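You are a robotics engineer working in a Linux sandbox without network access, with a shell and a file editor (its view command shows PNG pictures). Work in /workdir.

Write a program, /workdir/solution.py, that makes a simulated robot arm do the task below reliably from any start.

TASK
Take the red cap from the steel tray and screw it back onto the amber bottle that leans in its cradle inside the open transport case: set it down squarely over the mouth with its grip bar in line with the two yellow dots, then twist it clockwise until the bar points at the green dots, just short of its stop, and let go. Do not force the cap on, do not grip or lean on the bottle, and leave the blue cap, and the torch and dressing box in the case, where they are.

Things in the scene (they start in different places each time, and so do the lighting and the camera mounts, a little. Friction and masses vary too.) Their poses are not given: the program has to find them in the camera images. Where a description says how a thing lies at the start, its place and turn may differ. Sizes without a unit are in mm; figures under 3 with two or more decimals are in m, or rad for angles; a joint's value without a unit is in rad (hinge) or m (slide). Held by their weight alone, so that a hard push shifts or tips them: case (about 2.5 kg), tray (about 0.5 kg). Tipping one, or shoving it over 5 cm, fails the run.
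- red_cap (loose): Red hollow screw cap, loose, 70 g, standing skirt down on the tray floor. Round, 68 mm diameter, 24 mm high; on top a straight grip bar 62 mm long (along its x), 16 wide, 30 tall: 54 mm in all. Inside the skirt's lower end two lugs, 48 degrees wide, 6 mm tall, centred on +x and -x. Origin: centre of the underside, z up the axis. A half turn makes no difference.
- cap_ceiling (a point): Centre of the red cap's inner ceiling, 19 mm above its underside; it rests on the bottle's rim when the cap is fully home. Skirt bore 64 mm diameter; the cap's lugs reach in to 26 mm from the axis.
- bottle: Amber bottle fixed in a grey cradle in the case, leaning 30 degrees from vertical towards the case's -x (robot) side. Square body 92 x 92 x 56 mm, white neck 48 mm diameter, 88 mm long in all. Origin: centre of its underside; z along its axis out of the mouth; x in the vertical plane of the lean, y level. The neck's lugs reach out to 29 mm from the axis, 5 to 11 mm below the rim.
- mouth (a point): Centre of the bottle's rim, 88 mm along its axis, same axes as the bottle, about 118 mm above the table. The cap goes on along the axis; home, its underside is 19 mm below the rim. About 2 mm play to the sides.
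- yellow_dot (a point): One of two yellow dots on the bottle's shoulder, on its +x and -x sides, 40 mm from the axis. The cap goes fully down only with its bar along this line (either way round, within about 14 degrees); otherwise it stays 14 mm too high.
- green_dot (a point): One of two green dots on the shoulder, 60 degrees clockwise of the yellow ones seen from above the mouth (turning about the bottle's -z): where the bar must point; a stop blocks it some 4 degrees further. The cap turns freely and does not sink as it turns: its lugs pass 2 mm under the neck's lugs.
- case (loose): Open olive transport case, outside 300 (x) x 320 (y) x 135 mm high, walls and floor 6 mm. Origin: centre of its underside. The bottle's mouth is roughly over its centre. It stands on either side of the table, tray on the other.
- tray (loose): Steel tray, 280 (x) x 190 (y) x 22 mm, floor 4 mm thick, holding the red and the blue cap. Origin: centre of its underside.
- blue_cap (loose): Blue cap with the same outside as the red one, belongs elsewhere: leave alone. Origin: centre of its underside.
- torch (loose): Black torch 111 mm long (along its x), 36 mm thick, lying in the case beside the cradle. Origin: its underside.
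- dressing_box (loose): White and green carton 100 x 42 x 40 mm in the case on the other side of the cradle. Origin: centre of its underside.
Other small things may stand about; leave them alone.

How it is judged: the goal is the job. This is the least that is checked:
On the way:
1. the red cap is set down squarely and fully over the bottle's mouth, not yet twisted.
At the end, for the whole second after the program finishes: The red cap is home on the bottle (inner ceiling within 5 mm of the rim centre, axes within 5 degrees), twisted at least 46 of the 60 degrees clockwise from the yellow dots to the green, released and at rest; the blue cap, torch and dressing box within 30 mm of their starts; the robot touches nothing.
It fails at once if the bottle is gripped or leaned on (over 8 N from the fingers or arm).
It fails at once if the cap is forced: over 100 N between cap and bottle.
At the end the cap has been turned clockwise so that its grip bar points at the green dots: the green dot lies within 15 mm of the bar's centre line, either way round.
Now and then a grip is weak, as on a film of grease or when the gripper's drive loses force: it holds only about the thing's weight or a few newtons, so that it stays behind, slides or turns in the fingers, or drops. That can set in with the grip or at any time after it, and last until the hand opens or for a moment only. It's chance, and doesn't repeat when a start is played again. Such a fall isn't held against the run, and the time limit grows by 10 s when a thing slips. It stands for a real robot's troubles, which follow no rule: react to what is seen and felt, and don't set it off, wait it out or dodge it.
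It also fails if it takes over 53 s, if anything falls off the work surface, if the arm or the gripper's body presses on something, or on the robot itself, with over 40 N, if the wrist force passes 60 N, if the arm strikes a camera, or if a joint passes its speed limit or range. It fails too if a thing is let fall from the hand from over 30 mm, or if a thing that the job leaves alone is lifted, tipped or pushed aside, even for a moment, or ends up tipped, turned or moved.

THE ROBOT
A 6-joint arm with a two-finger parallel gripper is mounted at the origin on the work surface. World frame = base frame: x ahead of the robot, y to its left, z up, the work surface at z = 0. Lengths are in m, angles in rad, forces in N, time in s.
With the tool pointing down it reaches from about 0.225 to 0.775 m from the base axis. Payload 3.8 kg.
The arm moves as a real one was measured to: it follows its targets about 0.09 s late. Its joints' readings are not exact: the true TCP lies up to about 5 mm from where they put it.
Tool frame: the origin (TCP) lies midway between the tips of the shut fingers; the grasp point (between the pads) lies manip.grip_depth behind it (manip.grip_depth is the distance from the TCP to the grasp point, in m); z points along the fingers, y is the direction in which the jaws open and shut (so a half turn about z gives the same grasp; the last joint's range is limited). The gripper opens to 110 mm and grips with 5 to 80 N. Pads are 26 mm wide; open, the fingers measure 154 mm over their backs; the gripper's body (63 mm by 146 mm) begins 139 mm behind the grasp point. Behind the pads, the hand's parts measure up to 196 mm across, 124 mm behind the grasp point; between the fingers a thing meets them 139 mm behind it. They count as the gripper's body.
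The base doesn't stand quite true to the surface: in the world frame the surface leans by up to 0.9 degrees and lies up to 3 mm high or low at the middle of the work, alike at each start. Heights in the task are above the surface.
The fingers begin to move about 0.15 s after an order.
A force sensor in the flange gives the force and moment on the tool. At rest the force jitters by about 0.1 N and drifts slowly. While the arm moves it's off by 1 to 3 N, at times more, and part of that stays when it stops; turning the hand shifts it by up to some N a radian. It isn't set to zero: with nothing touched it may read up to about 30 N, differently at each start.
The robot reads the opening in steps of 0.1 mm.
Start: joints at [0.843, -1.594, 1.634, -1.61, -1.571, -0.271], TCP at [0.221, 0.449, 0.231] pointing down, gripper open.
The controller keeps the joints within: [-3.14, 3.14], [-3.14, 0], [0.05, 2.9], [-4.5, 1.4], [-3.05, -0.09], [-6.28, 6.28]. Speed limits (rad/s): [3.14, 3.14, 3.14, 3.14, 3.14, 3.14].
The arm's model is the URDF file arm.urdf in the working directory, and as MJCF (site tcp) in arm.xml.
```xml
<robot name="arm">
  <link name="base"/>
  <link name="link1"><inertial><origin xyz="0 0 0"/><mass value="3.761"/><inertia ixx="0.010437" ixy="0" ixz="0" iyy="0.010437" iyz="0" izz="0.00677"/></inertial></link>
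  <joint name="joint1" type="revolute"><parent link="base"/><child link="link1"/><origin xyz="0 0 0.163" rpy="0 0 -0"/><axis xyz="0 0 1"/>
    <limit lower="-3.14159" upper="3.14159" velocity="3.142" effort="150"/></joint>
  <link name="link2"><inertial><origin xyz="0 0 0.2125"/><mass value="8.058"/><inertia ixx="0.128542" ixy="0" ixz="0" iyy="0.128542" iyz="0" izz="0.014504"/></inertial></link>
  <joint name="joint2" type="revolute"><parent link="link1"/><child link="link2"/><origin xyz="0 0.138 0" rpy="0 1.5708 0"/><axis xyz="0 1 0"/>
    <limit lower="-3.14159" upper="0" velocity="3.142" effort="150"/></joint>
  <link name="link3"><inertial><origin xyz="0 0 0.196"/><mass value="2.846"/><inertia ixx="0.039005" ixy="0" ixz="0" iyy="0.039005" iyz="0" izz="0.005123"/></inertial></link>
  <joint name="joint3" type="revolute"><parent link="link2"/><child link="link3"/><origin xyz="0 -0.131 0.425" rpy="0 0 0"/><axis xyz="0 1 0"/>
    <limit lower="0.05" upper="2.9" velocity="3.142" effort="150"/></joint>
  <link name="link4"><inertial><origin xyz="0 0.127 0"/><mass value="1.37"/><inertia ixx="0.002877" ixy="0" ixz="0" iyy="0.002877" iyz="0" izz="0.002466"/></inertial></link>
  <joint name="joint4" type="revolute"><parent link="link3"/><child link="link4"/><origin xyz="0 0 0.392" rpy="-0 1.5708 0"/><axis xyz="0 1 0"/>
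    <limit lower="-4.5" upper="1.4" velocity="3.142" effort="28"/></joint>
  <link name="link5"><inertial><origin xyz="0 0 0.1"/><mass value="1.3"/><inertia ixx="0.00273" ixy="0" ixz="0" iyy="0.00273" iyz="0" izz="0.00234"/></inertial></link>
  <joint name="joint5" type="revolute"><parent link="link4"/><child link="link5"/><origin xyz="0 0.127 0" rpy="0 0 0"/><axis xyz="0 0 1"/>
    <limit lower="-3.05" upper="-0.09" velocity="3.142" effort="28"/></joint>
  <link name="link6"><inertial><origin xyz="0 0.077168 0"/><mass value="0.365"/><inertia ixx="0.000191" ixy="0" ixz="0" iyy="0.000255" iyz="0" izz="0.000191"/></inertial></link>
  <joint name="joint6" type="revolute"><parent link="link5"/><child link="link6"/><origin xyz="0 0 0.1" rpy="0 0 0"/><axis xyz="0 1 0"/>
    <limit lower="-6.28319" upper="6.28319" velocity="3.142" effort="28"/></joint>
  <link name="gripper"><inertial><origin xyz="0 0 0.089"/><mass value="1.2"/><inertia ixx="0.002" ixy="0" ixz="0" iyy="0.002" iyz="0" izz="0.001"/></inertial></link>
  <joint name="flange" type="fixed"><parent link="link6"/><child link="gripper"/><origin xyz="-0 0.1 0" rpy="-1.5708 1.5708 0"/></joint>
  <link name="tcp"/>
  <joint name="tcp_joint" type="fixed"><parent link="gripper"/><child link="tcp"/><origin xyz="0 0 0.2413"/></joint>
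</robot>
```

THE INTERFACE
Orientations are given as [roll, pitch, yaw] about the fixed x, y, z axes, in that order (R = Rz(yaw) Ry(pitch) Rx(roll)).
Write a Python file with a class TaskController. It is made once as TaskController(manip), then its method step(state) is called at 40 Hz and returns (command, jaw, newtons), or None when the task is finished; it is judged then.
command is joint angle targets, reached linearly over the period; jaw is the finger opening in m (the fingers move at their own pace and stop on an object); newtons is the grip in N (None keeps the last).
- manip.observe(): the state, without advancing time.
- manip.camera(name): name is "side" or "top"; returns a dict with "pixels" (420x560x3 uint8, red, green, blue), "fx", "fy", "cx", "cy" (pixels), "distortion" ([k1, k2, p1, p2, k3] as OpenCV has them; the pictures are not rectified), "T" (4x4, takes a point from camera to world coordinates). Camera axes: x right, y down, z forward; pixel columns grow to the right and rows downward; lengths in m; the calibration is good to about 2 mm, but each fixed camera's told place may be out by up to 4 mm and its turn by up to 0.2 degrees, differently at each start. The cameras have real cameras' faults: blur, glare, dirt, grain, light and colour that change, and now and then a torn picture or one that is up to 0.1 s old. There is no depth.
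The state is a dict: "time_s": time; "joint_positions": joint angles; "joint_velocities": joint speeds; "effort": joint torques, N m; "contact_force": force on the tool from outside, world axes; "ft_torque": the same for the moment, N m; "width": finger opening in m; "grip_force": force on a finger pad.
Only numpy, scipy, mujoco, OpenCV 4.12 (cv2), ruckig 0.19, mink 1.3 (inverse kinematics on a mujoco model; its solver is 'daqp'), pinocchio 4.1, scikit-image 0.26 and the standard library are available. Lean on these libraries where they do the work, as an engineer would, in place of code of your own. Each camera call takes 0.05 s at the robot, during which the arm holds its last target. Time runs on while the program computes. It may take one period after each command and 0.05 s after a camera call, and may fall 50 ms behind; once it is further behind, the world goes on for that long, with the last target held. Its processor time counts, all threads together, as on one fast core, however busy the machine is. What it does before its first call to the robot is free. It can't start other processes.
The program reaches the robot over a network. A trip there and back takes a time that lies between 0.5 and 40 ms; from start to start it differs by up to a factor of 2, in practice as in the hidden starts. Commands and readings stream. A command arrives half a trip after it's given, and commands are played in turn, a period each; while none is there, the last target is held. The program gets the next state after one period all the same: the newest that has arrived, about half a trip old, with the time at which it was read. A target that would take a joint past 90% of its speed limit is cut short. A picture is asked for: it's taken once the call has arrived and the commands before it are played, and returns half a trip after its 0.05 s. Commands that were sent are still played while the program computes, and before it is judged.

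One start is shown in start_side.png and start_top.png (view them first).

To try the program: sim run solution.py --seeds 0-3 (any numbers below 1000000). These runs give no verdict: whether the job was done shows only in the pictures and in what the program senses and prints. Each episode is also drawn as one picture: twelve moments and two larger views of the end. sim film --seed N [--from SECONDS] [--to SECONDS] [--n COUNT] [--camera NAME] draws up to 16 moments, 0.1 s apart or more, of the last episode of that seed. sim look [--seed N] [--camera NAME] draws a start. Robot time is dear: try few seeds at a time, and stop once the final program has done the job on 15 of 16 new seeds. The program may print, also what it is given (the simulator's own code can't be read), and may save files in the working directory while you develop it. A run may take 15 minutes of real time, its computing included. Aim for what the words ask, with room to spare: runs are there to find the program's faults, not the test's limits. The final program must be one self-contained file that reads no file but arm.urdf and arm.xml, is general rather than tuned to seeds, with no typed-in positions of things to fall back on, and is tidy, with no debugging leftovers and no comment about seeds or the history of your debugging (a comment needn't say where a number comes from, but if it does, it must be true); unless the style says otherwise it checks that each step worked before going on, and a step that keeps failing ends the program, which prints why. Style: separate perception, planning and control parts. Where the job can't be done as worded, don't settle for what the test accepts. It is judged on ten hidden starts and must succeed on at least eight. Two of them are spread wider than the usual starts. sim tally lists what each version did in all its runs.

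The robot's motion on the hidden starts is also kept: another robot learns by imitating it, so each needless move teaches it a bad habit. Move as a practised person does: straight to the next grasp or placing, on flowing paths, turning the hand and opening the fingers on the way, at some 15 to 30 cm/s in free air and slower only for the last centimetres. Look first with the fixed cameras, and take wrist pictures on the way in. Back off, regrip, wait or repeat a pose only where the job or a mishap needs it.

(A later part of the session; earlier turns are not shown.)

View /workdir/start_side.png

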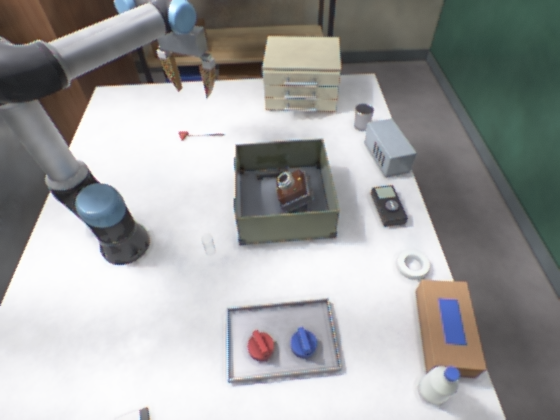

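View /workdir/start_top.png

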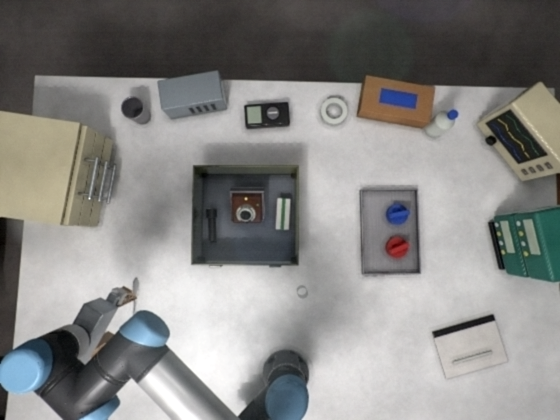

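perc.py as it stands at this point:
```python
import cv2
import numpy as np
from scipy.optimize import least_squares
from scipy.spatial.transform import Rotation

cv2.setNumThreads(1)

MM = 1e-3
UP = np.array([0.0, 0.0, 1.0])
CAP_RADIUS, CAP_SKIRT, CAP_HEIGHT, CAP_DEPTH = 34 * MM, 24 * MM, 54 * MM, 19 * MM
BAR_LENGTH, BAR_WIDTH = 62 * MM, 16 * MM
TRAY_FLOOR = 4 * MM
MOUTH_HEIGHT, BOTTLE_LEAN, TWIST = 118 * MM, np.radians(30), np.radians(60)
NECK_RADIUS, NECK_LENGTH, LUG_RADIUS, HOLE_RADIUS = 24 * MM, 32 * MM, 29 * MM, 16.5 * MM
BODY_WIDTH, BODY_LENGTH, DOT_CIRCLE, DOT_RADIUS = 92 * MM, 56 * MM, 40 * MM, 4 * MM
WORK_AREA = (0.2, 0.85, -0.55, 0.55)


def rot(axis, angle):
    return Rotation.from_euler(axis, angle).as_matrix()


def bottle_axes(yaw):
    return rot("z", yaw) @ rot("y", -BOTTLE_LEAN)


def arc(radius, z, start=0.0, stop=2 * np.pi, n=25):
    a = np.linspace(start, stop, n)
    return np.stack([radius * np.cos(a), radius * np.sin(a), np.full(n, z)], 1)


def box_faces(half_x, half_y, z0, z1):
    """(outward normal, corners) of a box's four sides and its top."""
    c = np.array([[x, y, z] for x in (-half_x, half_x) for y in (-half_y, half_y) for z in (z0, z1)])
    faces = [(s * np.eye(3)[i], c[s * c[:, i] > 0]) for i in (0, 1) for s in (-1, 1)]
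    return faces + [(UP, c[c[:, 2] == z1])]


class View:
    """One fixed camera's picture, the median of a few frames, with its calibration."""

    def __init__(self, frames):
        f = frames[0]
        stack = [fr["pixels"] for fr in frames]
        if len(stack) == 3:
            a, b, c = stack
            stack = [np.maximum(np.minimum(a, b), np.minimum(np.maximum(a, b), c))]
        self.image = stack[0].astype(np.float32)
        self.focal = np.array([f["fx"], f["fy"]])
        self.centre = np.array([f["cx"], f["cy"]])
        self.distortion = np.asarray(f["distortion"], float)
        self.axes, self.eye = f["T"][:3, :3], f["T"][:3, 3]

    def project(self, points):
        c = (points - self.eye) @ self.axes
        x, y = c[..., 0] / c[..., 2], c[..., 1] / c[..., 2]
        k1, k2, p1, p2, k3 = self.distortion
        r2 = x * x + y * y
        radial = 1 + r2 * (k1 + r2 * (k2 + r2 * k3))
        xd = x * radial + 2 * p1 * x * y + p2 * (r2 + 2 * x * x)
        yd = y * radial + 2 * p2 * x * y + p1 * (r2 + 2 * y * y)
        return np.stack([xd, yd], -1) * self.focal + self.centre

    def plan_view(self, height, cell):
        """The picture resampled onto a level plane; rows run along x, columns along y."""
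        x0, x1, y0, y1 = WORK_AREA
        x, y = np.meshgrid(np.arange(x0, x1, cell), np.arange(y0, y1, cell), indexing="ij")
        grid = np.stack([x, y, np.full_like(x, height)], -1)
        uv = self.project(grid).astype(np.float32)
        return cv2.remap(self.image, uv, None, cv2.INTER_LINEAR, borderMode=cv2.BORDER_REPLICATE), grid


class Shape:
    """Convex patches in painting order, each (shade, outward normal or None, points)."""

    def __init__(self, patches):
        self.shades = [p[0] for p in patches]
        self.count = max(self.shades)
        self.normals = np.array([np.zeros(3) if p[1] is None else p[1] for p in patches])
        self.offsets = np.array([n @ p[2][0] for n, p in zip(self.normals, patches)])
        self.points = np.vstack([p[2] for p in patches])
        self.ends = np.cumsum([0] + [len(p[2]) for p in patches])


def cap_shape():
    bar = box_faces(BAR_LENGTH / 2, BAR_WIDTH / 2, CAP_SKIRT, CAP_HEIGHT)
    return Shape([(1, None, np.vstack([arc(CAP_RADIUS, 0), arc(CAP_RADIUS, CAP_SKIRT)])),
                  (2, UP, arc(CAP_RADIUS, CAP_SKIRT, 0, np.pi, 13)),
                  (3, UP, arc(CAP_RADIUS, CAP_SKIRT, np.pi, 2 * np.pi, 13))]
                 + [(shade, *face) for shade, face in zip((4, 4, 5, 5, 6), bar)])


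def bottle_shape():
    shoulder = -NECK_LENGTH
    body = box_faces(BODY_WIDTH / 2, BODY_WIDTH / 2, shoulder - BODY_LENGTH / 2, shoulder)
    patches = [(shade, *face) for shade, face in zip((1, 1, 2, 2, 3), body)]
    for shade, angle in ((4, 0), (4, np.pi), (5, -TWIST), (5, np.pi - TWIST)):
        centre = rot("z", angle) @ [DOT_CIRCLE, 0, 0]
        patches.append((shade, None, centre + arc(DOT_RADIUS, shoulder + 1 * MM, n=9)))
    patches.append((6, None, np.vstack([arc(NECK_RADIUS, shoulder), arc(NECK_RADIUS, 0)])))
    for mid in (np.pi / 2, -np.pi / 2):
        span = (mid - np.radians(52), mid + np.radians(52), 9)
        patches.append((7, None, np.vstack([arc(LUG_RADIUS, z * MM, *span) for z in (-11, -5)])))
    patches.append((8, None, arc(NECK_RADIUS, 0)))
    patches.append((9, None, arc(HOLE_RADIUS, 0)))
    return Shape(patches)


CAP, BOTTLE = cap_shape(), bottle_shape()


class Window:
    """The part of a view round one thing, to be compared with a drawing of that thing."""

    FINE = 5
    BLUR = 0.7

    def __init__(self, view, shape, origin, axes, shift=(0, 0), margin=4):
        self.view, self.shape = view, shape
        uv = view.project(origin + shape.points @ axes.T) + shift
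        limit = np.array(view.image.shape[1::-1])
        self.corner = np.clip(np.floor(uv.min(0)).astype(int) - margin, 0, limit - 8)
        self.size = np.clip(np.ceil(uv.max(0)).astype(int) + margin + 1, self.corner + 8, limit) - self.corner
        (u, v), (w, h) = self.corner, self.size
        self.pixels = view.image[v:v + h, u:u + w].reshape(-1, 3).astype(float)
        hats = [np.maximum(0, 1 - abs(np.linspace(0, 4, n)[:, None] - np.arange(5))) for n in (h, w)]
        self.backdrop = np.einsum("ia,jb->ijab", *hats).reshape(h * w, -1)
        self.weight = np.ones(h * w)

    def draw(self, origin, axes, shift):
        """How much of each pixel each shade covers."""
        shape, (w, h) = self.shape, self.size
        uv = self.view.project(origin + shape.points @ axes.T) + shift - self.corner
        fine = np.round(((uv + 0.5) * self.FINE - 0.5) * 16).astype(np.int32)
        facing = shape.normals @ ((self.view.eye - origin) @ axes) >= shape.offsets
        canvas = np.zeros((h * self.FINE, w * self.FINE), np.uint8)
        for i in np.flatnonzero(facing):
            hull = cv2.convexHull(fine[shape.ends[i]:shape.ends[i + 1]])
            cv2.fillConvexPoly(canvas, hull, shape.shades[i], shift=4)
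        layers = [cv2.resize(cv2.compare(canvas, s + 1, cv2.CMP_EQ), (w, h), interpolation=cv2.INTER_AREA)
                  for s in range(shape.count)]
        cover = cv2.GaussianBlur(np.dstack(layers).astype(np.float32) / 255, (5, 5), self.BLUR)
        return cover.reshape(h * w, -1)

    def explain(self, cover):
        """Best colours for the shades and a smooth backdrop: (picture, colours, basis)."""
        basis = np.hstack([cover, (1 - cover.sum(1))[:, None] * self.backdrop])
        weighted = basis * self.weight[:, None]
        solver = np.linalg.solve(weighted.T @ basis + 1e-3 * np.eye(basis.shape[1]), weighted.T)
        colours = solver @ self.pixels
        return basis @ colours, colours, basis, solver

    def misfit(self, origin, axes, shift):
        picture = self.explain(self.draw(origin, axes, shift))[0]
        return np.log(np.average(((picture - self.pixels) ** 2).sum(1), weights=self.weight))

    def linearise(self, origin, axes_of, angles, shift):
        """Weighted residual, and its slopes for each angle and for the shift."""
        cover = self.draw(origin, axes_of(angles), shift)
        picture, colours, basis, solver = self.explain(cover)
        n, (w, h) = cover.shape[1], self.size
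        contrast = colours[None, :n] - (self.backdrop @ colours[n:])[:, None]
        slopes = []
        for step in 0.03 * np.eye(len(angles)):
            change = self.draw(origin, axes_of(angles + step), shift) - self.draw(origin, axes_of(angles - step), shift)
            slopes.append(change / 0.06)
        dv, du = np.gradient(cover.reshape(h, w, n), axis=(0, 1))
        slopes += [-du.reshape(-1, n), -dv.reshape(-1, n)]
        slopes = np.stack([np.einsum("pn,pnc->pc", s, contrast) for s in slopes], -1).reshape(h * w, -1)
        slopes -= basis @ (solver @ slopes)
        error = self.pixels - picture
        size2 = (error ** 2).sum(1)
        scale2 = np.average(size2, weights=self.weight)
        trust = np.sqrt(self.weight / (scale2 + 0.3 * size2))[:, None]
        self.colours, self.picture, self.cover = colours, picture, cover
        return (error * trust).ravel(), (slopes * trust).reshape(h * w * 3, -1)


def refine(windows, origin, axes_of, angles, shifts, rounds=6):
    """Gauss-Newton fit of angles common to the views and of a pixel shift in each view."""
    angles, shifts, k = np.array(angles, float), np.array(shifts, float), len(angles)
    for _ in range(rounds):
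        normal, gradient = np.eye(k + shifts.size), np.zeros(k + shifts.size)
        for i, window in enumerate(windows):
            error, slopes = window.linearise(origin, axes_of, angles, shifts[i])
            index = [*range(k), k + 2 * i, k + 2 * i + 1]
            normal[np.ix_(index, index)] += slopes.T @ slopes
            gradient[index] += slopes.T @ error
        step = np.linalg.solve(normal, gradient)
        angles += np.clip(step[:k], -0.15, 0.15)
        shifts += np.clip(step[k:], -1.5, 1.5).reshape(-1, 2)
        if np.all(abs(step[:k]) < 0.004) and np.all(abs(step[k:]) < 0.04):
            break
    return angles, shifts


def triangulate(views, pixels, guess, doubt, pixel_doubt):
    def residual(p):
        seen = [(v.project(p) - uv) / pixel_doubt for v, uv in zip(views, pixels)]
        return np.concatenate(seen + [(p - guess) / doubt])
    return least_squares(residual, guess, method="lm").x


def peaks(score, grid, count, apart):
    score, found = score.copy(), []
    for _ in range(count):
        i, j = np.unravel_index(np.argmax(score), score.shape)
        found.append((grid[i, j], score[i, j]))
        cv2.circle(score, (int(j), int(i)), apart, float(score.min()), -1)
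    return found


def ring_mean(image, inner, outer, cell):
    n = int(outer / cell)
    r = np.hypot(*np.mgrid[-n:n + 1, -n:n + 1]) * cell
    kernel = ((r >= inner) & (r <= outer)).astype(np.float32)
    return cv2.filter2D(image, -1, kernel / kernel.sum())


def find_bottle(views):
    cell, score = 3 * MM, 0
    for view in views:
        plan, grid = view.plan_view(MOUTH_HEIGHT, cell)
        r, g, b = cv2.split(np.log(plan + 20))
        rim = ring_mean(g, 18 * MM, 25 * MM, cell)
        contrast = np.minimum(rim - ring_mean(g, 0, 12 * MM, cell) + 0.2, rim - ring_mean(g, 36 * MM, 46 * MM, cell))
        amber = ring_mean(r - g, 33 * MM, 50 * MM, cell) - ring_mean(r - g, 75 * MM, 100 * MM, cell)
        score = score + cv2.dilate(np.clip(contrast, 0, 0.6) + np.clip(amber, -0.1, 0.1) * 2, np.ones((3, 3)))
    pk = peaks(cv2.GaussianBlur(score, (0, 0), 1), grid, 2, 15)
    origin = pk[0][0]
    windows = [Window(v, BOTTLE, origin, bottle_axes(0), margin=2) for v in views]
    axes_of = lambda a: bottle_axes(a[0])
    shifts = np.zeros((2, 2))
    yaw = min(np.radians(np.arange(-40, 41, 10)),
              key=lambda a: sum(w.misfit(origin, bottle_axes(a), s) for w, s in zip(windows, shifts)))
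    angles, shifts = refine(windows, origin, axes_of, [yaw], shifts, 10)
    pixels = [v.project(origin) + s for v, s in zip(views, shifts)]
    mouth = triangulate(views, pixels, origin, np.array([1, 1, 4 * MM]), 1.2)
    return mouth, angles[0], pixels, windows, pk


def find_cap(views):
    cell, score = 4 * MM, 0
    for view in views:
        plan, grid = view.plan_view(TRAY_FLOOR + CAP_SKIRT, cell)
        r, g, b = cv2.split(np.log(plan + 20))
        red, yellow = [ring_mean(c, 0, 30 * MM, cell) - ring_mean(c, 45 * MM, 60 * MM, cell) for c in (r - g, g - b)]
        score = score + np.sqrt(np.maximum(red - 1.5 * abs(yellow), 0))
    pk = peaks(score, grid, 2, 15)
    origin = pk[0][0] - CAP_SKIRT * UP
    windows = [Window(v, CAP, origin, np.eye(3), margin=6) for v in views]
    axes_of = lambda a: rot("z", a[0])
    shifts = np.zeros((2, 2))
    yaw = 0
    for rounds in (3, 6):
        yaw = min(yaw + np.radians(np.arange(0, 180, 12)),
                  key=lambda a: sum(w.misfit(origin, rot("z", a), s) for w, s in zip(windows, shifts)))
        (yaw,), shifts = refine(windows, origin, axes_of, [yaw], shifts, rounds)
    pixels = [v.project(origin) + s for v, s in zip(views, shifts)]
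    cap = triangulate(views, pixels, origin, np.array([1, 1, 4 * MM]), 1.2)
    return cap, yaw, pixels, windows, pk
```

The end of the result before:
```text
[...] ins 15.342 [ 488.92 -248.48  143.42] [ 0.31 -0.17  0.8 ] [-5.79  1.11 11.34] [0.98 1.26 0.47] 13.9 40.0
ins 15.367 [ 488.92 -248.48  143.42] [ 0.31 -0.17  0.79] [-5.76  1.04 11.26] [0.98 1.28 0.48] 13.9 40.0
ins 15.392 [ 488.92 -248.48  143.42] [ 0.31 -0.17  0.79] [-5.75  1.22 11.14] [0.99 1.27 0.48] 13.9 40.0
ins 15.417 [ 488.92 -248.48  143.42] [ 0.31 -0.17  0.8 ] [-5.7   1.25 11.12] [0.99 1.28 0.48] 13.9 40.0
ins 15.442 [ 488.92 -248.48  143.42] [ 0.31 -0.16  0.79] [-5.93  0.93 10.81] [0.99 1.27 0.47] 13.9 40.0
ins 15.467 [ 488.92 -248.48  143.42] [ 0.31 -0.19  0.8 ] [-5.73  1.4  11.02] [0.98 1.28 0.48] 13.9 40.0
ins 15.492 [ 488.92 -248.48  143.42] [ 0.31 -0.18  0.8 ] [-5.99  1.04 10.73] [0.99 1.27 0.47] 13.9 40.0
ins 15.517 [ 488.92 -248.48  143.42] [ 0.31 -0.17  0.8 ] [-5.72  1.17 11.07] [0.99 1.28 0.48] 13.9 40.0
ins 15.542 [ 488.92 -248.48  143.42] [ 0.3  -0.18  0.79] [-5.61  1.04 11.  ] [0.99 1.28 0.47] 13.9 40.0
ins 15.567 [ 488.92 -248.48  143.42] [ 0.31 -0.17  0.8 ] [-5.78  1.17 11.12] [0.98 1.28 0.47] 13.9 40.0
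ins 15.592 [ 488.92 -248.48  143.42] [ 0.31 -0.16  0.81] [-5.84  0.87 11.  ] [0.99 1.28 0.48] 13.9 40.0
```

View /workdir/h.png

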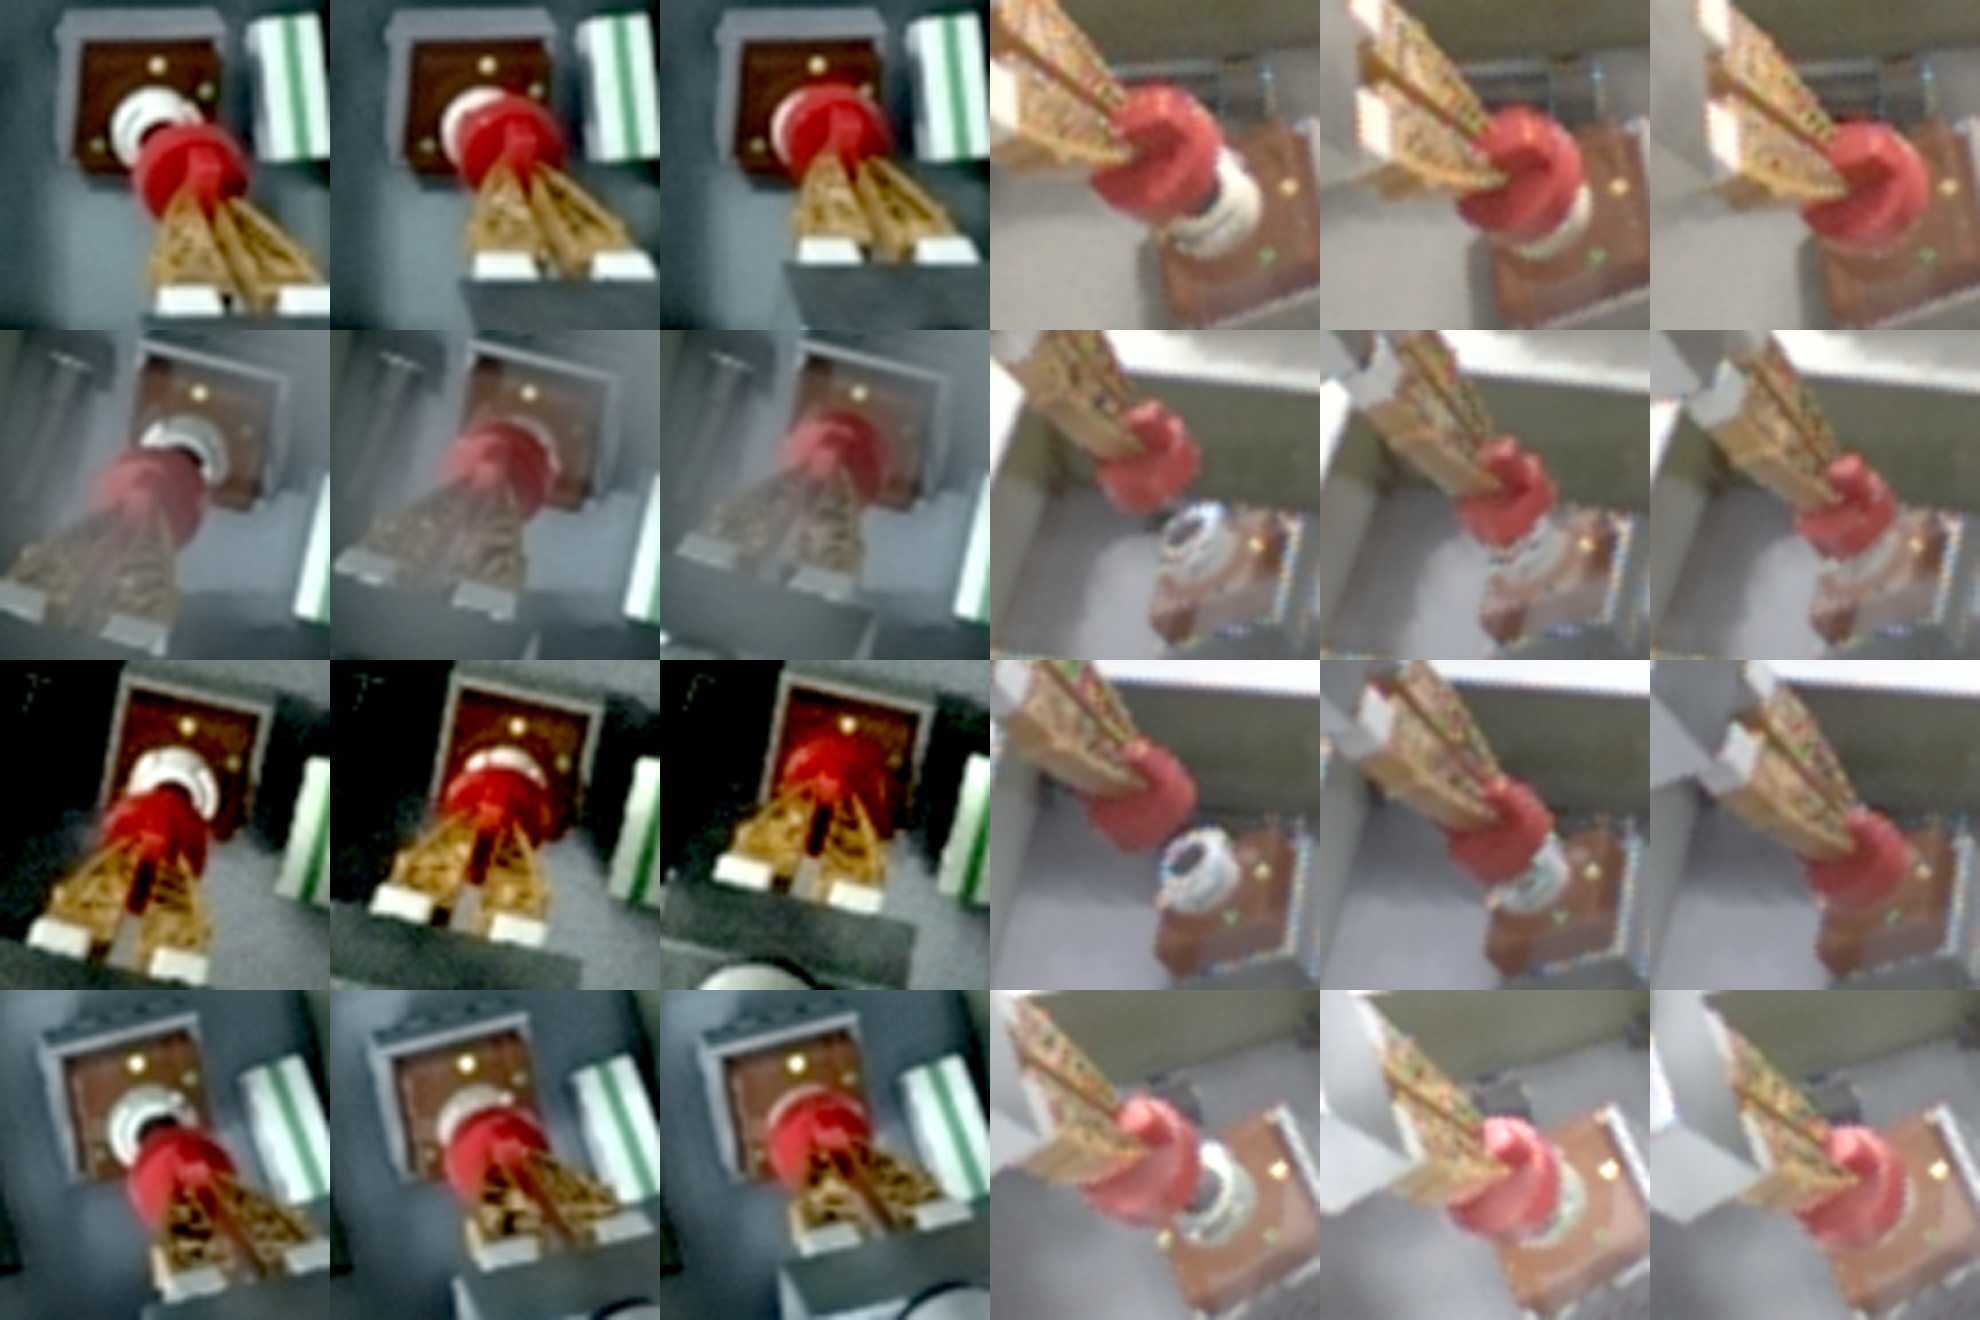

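```bash
cd /workdir; cat > tune.py <<'E'
import os; os.environ['OPENBLAS_NUM_THREADS']='1'
import pickle,sys,perc
from perc import *
np.set_printoptions(precision=3,suppress=True,linewidth=200)
which=sys.argv[1]
def cap_sh(P):
    r=P['r']*MM; c=P['c']*MM; bw=P['bw']*MM/2; bl=P['bl']*MM/2; h=P['h']*MM; bc=P['bc']*MM; ec=P['ec']*MM
    pt=[(1,None,np.vstack([arc(r,0),arc(r,CAP_SKIRT-c),arc(r-c,CAP_SKIRT)])),(2,UP,arc(r-c,CAP_SKIRT,0,np.pi,13)),(3,UP,arc(r-c,CAP_SKIRT,np.pi,2*np.pi,13))]
    rect=lambda x,y,z:np.array([[a*x,b*y,z] for a in(-1,1) for b in (-1,1)])
    pt+=[(s,*f) for s,f in zip((4,4,5,5),box_faces(bl,bw,CAP_SKIRT,h-bc))]
    pt+=[(6,None,np.vstack([rect(bl,bw,h-bc),rect(bl-ec,bw-min(bc,bw*.8),h)]))]
    return Shape(pt)
def bot_sh(P):
    sh=-NECK_LENGTH
    body=box_faces(P['w']*MM/2,P['w']*MM/2,sh-P['bl']*MM,sh)
    pt=[(s,*f) for s,f in zip((1,1,2,2,3),body)]
    for s,a in ((4,0),(4,np.pi),(5,-TWIST),(5,np.pi-TWIST)):
        pt.append((s,None,rot('z',a)@[DOT_CIRCLE,0,0]+arc(P['dr']*MM,sh+P['dz']*MM,n=9)))
    pt.append((6,None,np.vstack([arc(P['nr']*MM,sh+P['nz']*MM),arc(P['nr']*MM,0)])))
    for mid in (np.pi/2,-np.pi/2):
        sp=(mid-np.radians(P['la']),mid+np.radians(P['la']),9)
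        pt.append((7,None,np.vstack([arc(P['lr']*MM,z*MM,*sp) for z in (-11,-5)])))
    pt+=[(8,None,arc(P['nr']*MM,0)),(9,None,arc(P['hr']*MM,P['hz']*MM))]
    return Shape(pt)
if which=='cap':
    P=dict(r=34,c=0,bw=16,bl=62,h=54,bc=2,ec=1,blur=.7); S=dict(r=.7,c=1,bw=1,bl=2,h=1.5,bc=1.5,ec=2,blur=.1); mk=cap_sh; f=find_cap; ax=lambda a:rot('z',a[0])
else:
    P=dict(w=92,bl=28,dr=4,dz=1,nr=24,nz=0,la=52,lr=29,hr=16.5,hz=0,blur=.7); S=dict(w=2,bl=6,dr=.7,dz=1,nr=.6,nz=2,la=5,lr=.6,hr=.6,hz=.7,blur=.1); mk=bot_sh; f=find_bottle; ax=lambda a:bottle_axes(a[0])
I=[]
for k in range(16):
    d=pickle.load(open(f'data/{k:03d}.pkl','rb')); V=[View(d[c][:3]) for c in ('top','side')]
    p,yaw,px,W,_=f(V); I.append([p,[yaw],np.array([u-v.project(p) for u,v in zip(px,V)]),W])
def cost(P,keep=False):
    sh=mk(P); Window.BLUR=P['blur']; c=[]
    for it in I:
        p,a,s,W=it
        for w in W: w.shape=sh
        a,s=refine(W,p,ax,a,s,1 if not keep else 3)
        if keep: it[1:3]=a,s
        c.append([w.misfit(p,ax(a),x) for w,x in zip(W,s)])
    return np.mean(c)
best=cost(P,True); print(best)
for r in range(5):
    for k in P:
        for sg in (1,-1):
            Q=dict(P); Q[k]=round(P[k]+sg*S[k],2)
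            if k in('c','bc','ec') and Q[k]<0: continue
            c=cost(Q)
            if c<best-2e-3: P=Q; best=c; break
    best=cost(P,True); print(best,P,flush=True)
print(np.degrees([i[1][0] for i in I]))
E
python tune.py cap > tc.txt & python tune.py bot > tb.txt; wait; cat tc.txt tb.txt
```

```text
5.243209401955921
5.147384099180851 {'r': 33.3, 'c': 0, 'bw': 15, 'bl': 60, 'h': 54, 'bc': 2, 'ec': 1, 'blur': 0.8}
5.105961585724688 {'r': 32.6, 'c': 0, 'bw': 14, 'bl': 58, 'h': 54, 'bc': 2, 'ec': 1, 'blur': 0.9}
5.088989404882901 {'r': 32.6, 'c': 0, 'bw': 14, 'bl': 58, 'h': 54, 'bc': 2, 'ec': 1, 'blur': 1.0}
5.0785734504932964 {'r': 32.6, 'c': 0, 'bw': 14, 'bl': 58, 'h': 54, 'bc': 2, 'ec': 1, 'blur': 1.1}
5.072633570204035 {'r': 32.6, 'c': 0, 'bw': 14, 'bl': 58, 'h': 54, 'bc': 2, 'ec': 1, 'blur': 1.2}
[ 59.049  71.741 169.17  131.016 153.502 144.124  21.777 102.335  14.416 153.276 106.135 291.268 123.814  22.042  86.286  83.525]
6.0804540785707495
5.900711409996772 {'w': 90, 'bl': 28, 'dr': 4, 'dz': 1, 'nr': 23.4, 'nz': 2, 'la': 52, 'lr': 29, 'hr': 15.9, 'hz': 0.7, 'blur': 0.8}
5.8111235536352845 {'w': 90, 'bl': 28, 'dr': 4, 'dz': 1, 'nr': 22.8, 'nz': 4, 'la': 52, 'lr': 29.6, 'hr': 15.3, 'hz': 1.4, 'blur': 0.8}
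5.783268613947319 {'w': 90, 'bl': 28, 'dr': 4, 'dz': 1, 'nr': 22.2, 'nz': 4, 'la': 57, 'lr': 29.6, 'hr': 15.3, 'hz': 2.1, 'blur': 0.7}
5.77672397160589 {'w': 90, 'bl': 28, 'dr': 4, 'dz': 2, 'nr': 22.2, 'nz': 4, 'la': 57, 'lr': 29.6, 'hr': 15.3, 'hz': 2.1, 'blur': 0.7}
5.777062865789119 {'w': 90, 'bl': 28, 'dr': 4, 'dz': 2, 'nr': 22.2, 'nz': 4, 'la': 57, 'lr': 29.6, 'hr': 15.3, 'hz': 2.1, 'blur': 0.7}
[-14.311   2.406 -12.112 -11.455  12.648  -5.818  -7.52   10.652   7.726 -10.411 -13.561   7.951  -9.288  -6.514 -13.956  10.116]
```

```bash
cd /workdir; python - <<'E'
import re
s=open('perc.py').read()
a=s.index('def cap_shape'); b=s.index('CAP, BOTTLE =')
s=s[:a]+'''def cap_shape():
    """The cap as it looks: its edges are rounded, so it is drawn a little under size."""
    radius = CAP_RADIUS - 1 * MM
    bar = box_faces(BAR_LENGTH / 2 - 1.5 * MM, BAR_WIDTH / 2 - 0.7 * MM, CAP_SKIRT, CAP_HEIGHT - 1 * MM)
    return Shape([(1, None, np.vstack([arc(radius, 0), arc(radius, CAP_SKIRT)])),
                  (2, UP, arc(radius, CAP_SKIRT, 0, np.pi, 13)),
                  (3, UP, arc(radius, CAP_SKIRT, np.pi, 2 * np.pi, 13))]
                 + [(shade, *face) for shade, face in zip((4, 4, 5, 5, 6), bar)])


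def bottle_shape():
    """The bottle as it looks, with its origin at the mouth."""
    shoulder, half, neck = -NECK_LENGTH, BODY_WIDTH / 2 - 1 * MM, NECK_RADIUS - 1 * MM
    body = box_faces(half, half, shoulder - BODY_LENGTH / 2, shoulder)
    patches = [(shade, *face) for shade, face in zip((1, 1, 2, 2, 3), body)]
    for shade, angle in ((4, 0), (4, np.pi), (5, -TWIST), (5, np.pi - TWIST)):
        centre = rot("z", angle) @ [DOT_CIRCLE, 0, 0]
        patches.append((shade, None, centre + arc(DOT_RADIUS, shoulder + 1.5 * MM, n=9)))
    patches.append((6, None, np.vstack([arc(neck, shoulder + 3 * MM), arc(neck, 0)])))
    for mid in (np.pi / 2, -np.pi / 2):
        span = (mid - np.radians(55), mid + np.radians(55), 9)
        patches.append((7, None, np.vstack([arc(LUG_RADIUS, z * MM, *span) for z in (-11, -5)])))
    patches.append((8, None, arc(neck, 0)))
    patches.append((9, None, arc(HOLE_RADIUS, 1.5 * MM)))
    return Shape(patches)


'''+s[b:]
s=s.replace('16.5 * MM','15.5 * MM').replace('BLUR = 0.7','BLUR = 0.8')
open('perc.py','w').write(s)
E
cat > caseyaw.py <<'E'
import os; os.environ['OPENBLAS_NUM_THREADS']='1'
import pickle
from perc import *
from scipy.ndimage import map_coordinates
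from scipy.optimize import minimize
for k in range(16):
    d=pickle.load(open(f'data/{k:03d}.pkl','rb')); V=[View(d[c][:3]) for c in ('top','side')]
    p,yaw,px,W,_=find_bottle(V); v=V[0]; g=cv2.GaussianBlur(np.log(v.image.mean(2)+20),(0,0),.8)
    t=np.linspace(-.9,.9,40); o=np.ones(40)
    def rect(hx,hy): return np.c_[np.r_[t,t,o,-o]*hx,np.r_[o,-o,t,t]*hy,np.zeros(160)]
    def sc(x):
        R=rot('z',x[2]/100); c=np.array([x[0]/1e3+p[0],x[1]/1e3+p[1],.135]); r=0
        for e,s in((.004,1),(-.003,-1)):
            uv=v.project(c+rect(.15+e,.16+e)@R.T); r=r+s*map_coordinates(g,uv.T[::-1],order=1)
        return -r.mean()
    best=min((minimize(sc,[a,b,yaw*100],method='Nelder-Mead',options=dict(initial_simplex=np.array([a,b,yaw*100])+np.r_[np.zeros((1,3)),np.eye(3)*3])) for a in(-20,-10,0,10,20) for b in (-15,0,15)),key=lambda r:r.fun)
    print(k,best.x[:2].round(1),round(np.degrees(best.x[2]/100),1),round(np.degrees(yaw),1))
E
python caseyaw.py
```

```text
0 [ 2.7 -6.2] -14.4 -14.3
1 [-5.  -7.2] 2.4 2.3
2 [6.6 6.3] -12.2 -12.0
3 [-3.2 -4.9] -11.9 -11.5
4 [-1.2 -0.3] 12.9 12.4
5 [ 4.3 -5.7] -6.3 -6.0
6 [-5.9 -7.2] -7.7 -7.4
7 [ 1.9 -6. ] 11.0 10.5
8 [3.8 5.9] 8.4 8.0
9 [ 1.6 -8.9] -10.4 -10.4
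10 [-0.7  3.6] -12.7 -13.5
11 [ 4.9 -6.7] 8.2 7.9
12 [-3.   5.7] -9.1 -9.3
13 [ 0.9 -4.5] -7.0 -6.6
14 [-2.9  7.7] -12.8 -14.2
15 [-7.1 -2.7] 9.3 9.9
```

```bash
cd /workdir; cat >> perc.py <<'E'

LUMA=0.5
def find_held_cap(views, before, shifts0, origin, axes, tcp, hand, rounds=8):
    fingers = np.array([[x * hx, y * hy, z] for hx, hy, z in ((0.009, 0.014, 0.002), (0.018, 0.052, -0.10))
                        for x in (-1, 1) for y in (-1, 1)])
    windows = []
    mix = np.array([[LUMA / 3] * 3, [1, -1, 0], [0, 0.5, -0.5]]).T
    for view, old, shift in zip(views, before, shifts0):
        w = Window(view, CAP, origin, axes, shift, margin=6)
        (u, v), (W, H) = w.corner, w.size
        ref = old.image[v:v + H, u:u + W].reshape(-1, 3) / 100
        hats = [np.maximum(0, 1 - abs(np.linspace(0, 2, n)[:, None] - np.arange(3))) for n in (H, W)]
        coarse = np.einsum("ia,jb->ijab", *hats).reshape(H * W, -1)
        w.backdrop = np.hstack([w.backdrop, ref[:, :2] - ref[:, 1:], coarse * ref.mean(1)[:, None]])
        mask = np.ones((H, W), np.uint8)
        uv = view.project(tcp + fingers @ hand.T) + shift - w.corner
        cv2.fillConvexPoly(mask, cv2.convexHull(np.round(uv * 16).astype(np.int32)), 0, shift=4)
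        w.weight = mask.ravel().astype(float)
        w.raw = w.pixels; w.mix = mix
        w.pixels = w.pixels @ mix
        windows.append(w)
    pivot = origin + axes @ [0, 0, 0.012]
    angles, shifts = refine(windows, origin, lambda a: axes, [], shifts0, rounds)
    pixels = [v.project(origin) + s - s0 for v, s, s0 in zip(views, shifts, shifts0)]
    p = triangulate(views, pixels, origin, np.array([1, 1, 1]), 0.3)
    return p, np.ravel([u - v.project(p) for u, v in zip(pixels, views)]), windows
E
cat > th.py <<'E'
import os; os.environ['OPENBLAS_NUM_THREADS']='1'
import pickle,glob,time,perc,sys
from perc import *
perc.LUMA=float(sys.argv[1])
np.set_printoptions(precision=1,suppress=True,linewidth=200)
def tile(w):
    W,H=w.size; I=np.linalg.inv(w.mix)
    a=np.hstack([(w.raw*(.5+.5*w.weight[:,None])).reshape(H,W,3),(w.picture@I*w.weight[:,None]).reshape(H,W,3)])[...,::-1]
    a=np.clip(a/np.percentile(a,99.5),0,1)**.7*255
    return cv2.resize(a,(400,200),interpolation=cv2.INTER_CUBIC).clip(0,255).astype(np.uint8)
rows=[]
for f in sorted(glob.glob('logs/*')):
    log,pics=pickle.load(open(f,'rb')); vs=lambda n:[View(pics[n][0][c]) for c in('top','side')]
    V=vs('start'); m,yaw,px,_,_=find_bottle(V); s0=np.array([u-v.project(m) for u,v in zip(px,V)]); B=bottle_axes(yaw); row=[]
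    for n in ('h50','h15','in'):
        tcp,R=pics[n][1]; o=tcp+R[:,2]*.028
        t=time.time(); p,res,W=find_held_cap(vs(n),V,s0,o,R@np.diag([1,-1,-1]),tcp,R)
        print(f,n,'inhand',(p-o)@B*1e3,'rel mouth',(p-m)@B*1e3,res,'%.2f'%(time.time()-t))
        if n!='in': row+=[tile(w) for w in W]
    rows.append(np.hstack(row))
cv2.imwrite('h.png',np.vstack(rows))
E
python th.py 1.5; python th.py 0.2;python th.py 0.5
```

View /workdir/h.png

```text
logs/000.pkl h50 inhand [ 8.6 -3.7  4.2] rel mouth [ 8.  -3.6 54.8] [ 0.  -0.6 -0.4  0. ] 0.14
logs/000.pkl h15 inhand [ 9.3 -3.2  7.9] rel mouth [ 8.7 -3.1 23.5] [ 0.1 -1.  -0.8  0. ] 0.16
logs/000.pkl in inhand [ 8.9 -3.9  8.8] rel mouth [ 9.1 -4.   9.5] [ 0.1 -1.1 -0.9  0.1] 0.16
logs/001.pkl h50 inhand [ 8.  -0.4 -0.5] rel mouth [ 7.7  0.1 49.6] [ 0.   0.1  0.1 -0. ] 0.09
logs/001.pkl h15 inhand [ 9.2 -0.9 -0.5] rel mouth [ 8.9 -0.5 14.6] [-0.  -0.2 -0.2  0. ] 0.07
logs/001.pkl in inhand [ 9.1 -0.8 -1.3] rel mouth [ 9.7 -0.4 -2.7] [-0.  -0.2 -0.3  0. ] 0.09
logs/002.pkl h50 inhand [ 1.7  0.2 -1.1] rel mouth [ 1.3  0.4 49.2] [ 0.   0.5  0.5 -0. ] 0.09
logs/002.pkl h15 inhand [ 4.1 -2.8  2.8] rel mouth [ 3.7 -2.6 18. ] [ 0.  -0.1 -0.1  0. ] 0.07
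logs/002.pkl in inhand [ 3.9  1.5 -5.2] rel mouth [  4.6   1.8 -23.7] [ 0.  -1.  -1.   0.1] 0.11
logs/003.pkl h50 inhand [-6.   0.3 -3.3] rel mouth [-6.3  0.4 47. ] [ 0.   0.1  0.1 -0. ] 0.10
logs/003.pkl h15 inhand [-4.9 -0.3 -3.3] rel mouth [-5.2 -0.2 12. ] [ 0.  0.  0. -0.] 0.09
logs/003.pkl in inhand [-3.5 -0.6 -2.6] rel mouth [-2.8 -0.7 -4. ] [ 0.   0.2  0.2 -0. ] 0.09
logs/000.pkl h50 inhand [ 9.1 -2.8 10.1] rel mouth [ 8.5 -2.6 60.7] [ 0.  -0.5 -0.4  0. ] 0.14
logs/000.pkl h15 inhand [10.8 -3.  12.2] rel mouth [10.2 -2.9 27.8] [ 0.  -0.4 -0.3  0. ] 0.15
logs/000.pkl in inhand [ 9.6 -4.  14.7] rel mouth [ 9.8 -4.2 15.3] [ 0.  -0.3 -0.3  0. ] 0.13
logs/001.pkl h50 inhand [ 6.   2.5 -1.5] rel mouth [ 5.7  3.1 48.6] [ 0.   0.2  0.2 -0. ] 0.12
logs/001.pkl h15 inhand [ 6.4  1.8 -1.1] rel mouth [ 6.   2.2 14. ] [ 0.   0.1  0.1 -0. ] 0.12
logs/001.pkl in inhand [ 6.3  2.5 -0.9] rel mouth [ 6.9  2.9 -2.3] [ 0.   0.4  0.4 -0. ] 0.12
logs/002.pkl h50 inhand [ 1.8  2.  -1.6] rel mouth [ 1.4  2.2 48.6] [ 0.   0.3  0.3 -0. ] 0.09
logs/002.pkl h15 inhand [ 5.4  0.7 -0.1] rel mouth [ 5.   0.9 15.1] [ 0.  -0.6 -0.6  0.1] 0.11
logs/002.pkl in inhand [ 5.1  1.3 -2.4] rel mouth [  5.8   1.6 -21. ] [ 0.  -0.4 -0.4  0. ] 0.11
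logs/003.pkl h50 inhand [-4.8  1.2 -5.9] rel mouth [-5.2  1.3 44.4] [-0.  -0.1 -0.1  0. ] 0.10
logs/003.pkl h15 inhand [-3.4  0.8 -3.6] rel mouth [-3.7  1.  11.6] [-0. -0. -0.  0.] 0.08
logs/003.pkl in inhand [-1.8  1.1 -3.3] rel mouth [-1.1  1.  -4.7] [-0.  -0.2 -0.2  0. ] 0.10
logs/000.pkl h50 inhand [ 9.3 -2.8  8.6] rel mouth [ 8.7 -2.6 59.2] [ 0.  -0.7 -0.5  0. ] 0.13
logs/000.pkl h15 inhand [10.8 -2.7 10.5] rel mouth [10.2 -2.6 26.1] [ 0.  -0.8 -0.6  0. ] 0.13
logs/000.pkl in inhand [ 9.5 -3.8 12.8] rel mouth [ 9.7 -4.  13.4] [ 0.  -0.6 -0.5  0. ] 0.13
logs/001.pkl h50 inhand [ 7.5  0.9 -0.8] rel mouth [ 7.1  1.5 49.3] [ 0.   0.1  0.1 -0. ] 0.11
logs/001.pkl h15 inhand [ 9.3 -0.5 -0.1] rel mouth [ 8.9 -0.1 15. ] [-0.  -0.2 -0.2  0. ] 0.11
logs/001.pkl in inhand [ 8.8  0.9 -1.1] rel mouth [ 9.4  1.3 -2.4] [-0.  -0.1 -0.2  0. ] 0.11
logs/002.pkl h50 inhand [ 1.7  1.4 -1.3] rel mouth [ 1.4  1.6 49. ] [ 0.   0.5  0.5 -0. ] 0.08
logs/002.pkl h15 inhand [ 4.4 -0.8  1.8] rel mouth [ 4.  -0.6 17. ] [ 0.  -0.1 -0.1  0. ] 0.10
logs/002.pkl in inhand [ 4.6  1.4 -3.4] rel mouth [  5.4   1.7 -21.9] [ 0.  -0.7 -0.7  0.1] 0.11
logs/003.pkl h50 inhand [-5.2  0.8 -4.6] rel mouth [-5.5  1.  45.7] [ 0.  0.  0. -0.] 0.10
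logs/003.pkl h15 inhand [-4.1  0.3 -2.9] rel mouth [-4.4  0.4 12.3] [ 0.   0.2  0.2 -0. ] 0.11
logs/003.pkl in inhand [-2.3  0.  -2.2] rel mouth [-1.6 -0.  -3.5] [ 0.   0.2  0.2 -0. ] 0.08
```

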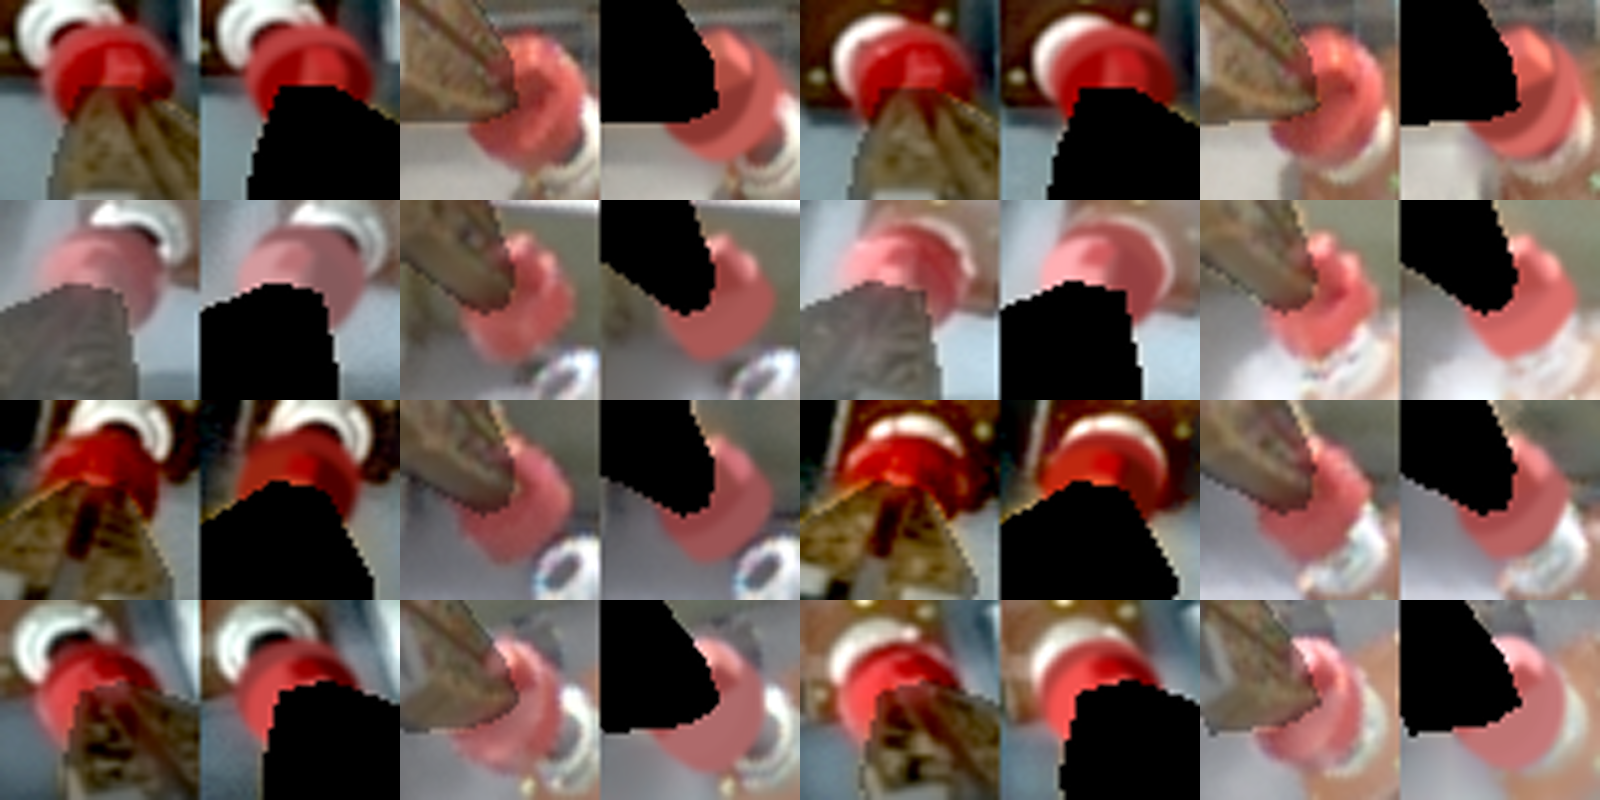

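```bash
cd /workdir; cat > v2.py <<'E'
import pickle,glob
from perc import *
np.set_printoptions(precision=2,suppress=True,linewidth=200)
for f in sorted(glob.glob('logs/*')):
    log,pics=pickle.load(open(f,'rb')); B=bottle_axes(pics['est'][1])
    for tag,A in (('ins',B),('touch',rot('z',pics['est'][3]))):
        L=[l for l in log if l['tag']==tag]
        w=np.array([np.r_[l['contact_force']@A,l['ft_torque']@A] for l in L])
        d=w[-10:].mean(0)-w[-42:-28].mean(0); F,T=d[:3],d[3:]
        print(f,tag,F,T,[np.array([-(T[1]+h*F[0])/F[2],(T[0]-h*F[1])/F[2]])*1e3 for h in ((.27,.24) if tag=='ins' else (.2413,))], w[-42:-28].std(0))
E
python v2.py
```

```text
logs/000.pkl ins [ 2.03  2.5  12.99] [ 1.14 -0.21 -0.06] [array([-25.88,  35.32]), array([-21.2,  41.1])] [0.24 0.34 0.18 0.   0.   0.  ]
logs/000.pkl touch [-1.22  2.59  9.72] [0.77 0.31 0.01] [array([-1.44, 15.48])] [0.23 0.19 0.26 0.   0.   0.  ]
logs/001.pkl ins [ 1.11 -2.28 10.96] [-0.85 -0.17  0.06] [array([-11.93, -21.42]), array([ -8.9 , -27.66])] [0.19 0.3  0.26 0.01 0.01 0.  ]
logs/001.pkl touch [ 0.41  2.61 10.26] [ 0.92 -0.    0.  ] [array([-9.22, 28.22])] [0.26 0.28 0.23 0.01 0.01 0.  ]
logs/002.pkl ins [-0.71 -1.13 15.79] [-0.45  0.39  0.02] [array([-12.75,  -9.41]), array([-14.11, -11.56])] [0.26 0.38 0.23 0.01 0.01 0.  ]
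logs/002.pkl touch [ 2.73  0.71 11.98] [ 0.31 -1.03 -0.01] [array([30.91, 11.58])] [0.32 0.28 0.22 0.   0.   0.  ]
logs/003.pkl ins [ 3.41 -0.17  5.06] [ 0.22 -1.41  0.01] [array([97.77, 52.22]), array([117.99,  51.22])] [0.81 0.21 0.82 0.03 0.24 0.  ]
logs/003.pkl touch [ 1.1   0.91 11.  ] [ 0.67 -0.54  0.  ] [array([25.14, 41.1 ])] [0.35 0.3  0.26 0.   0.   0.  ]
```

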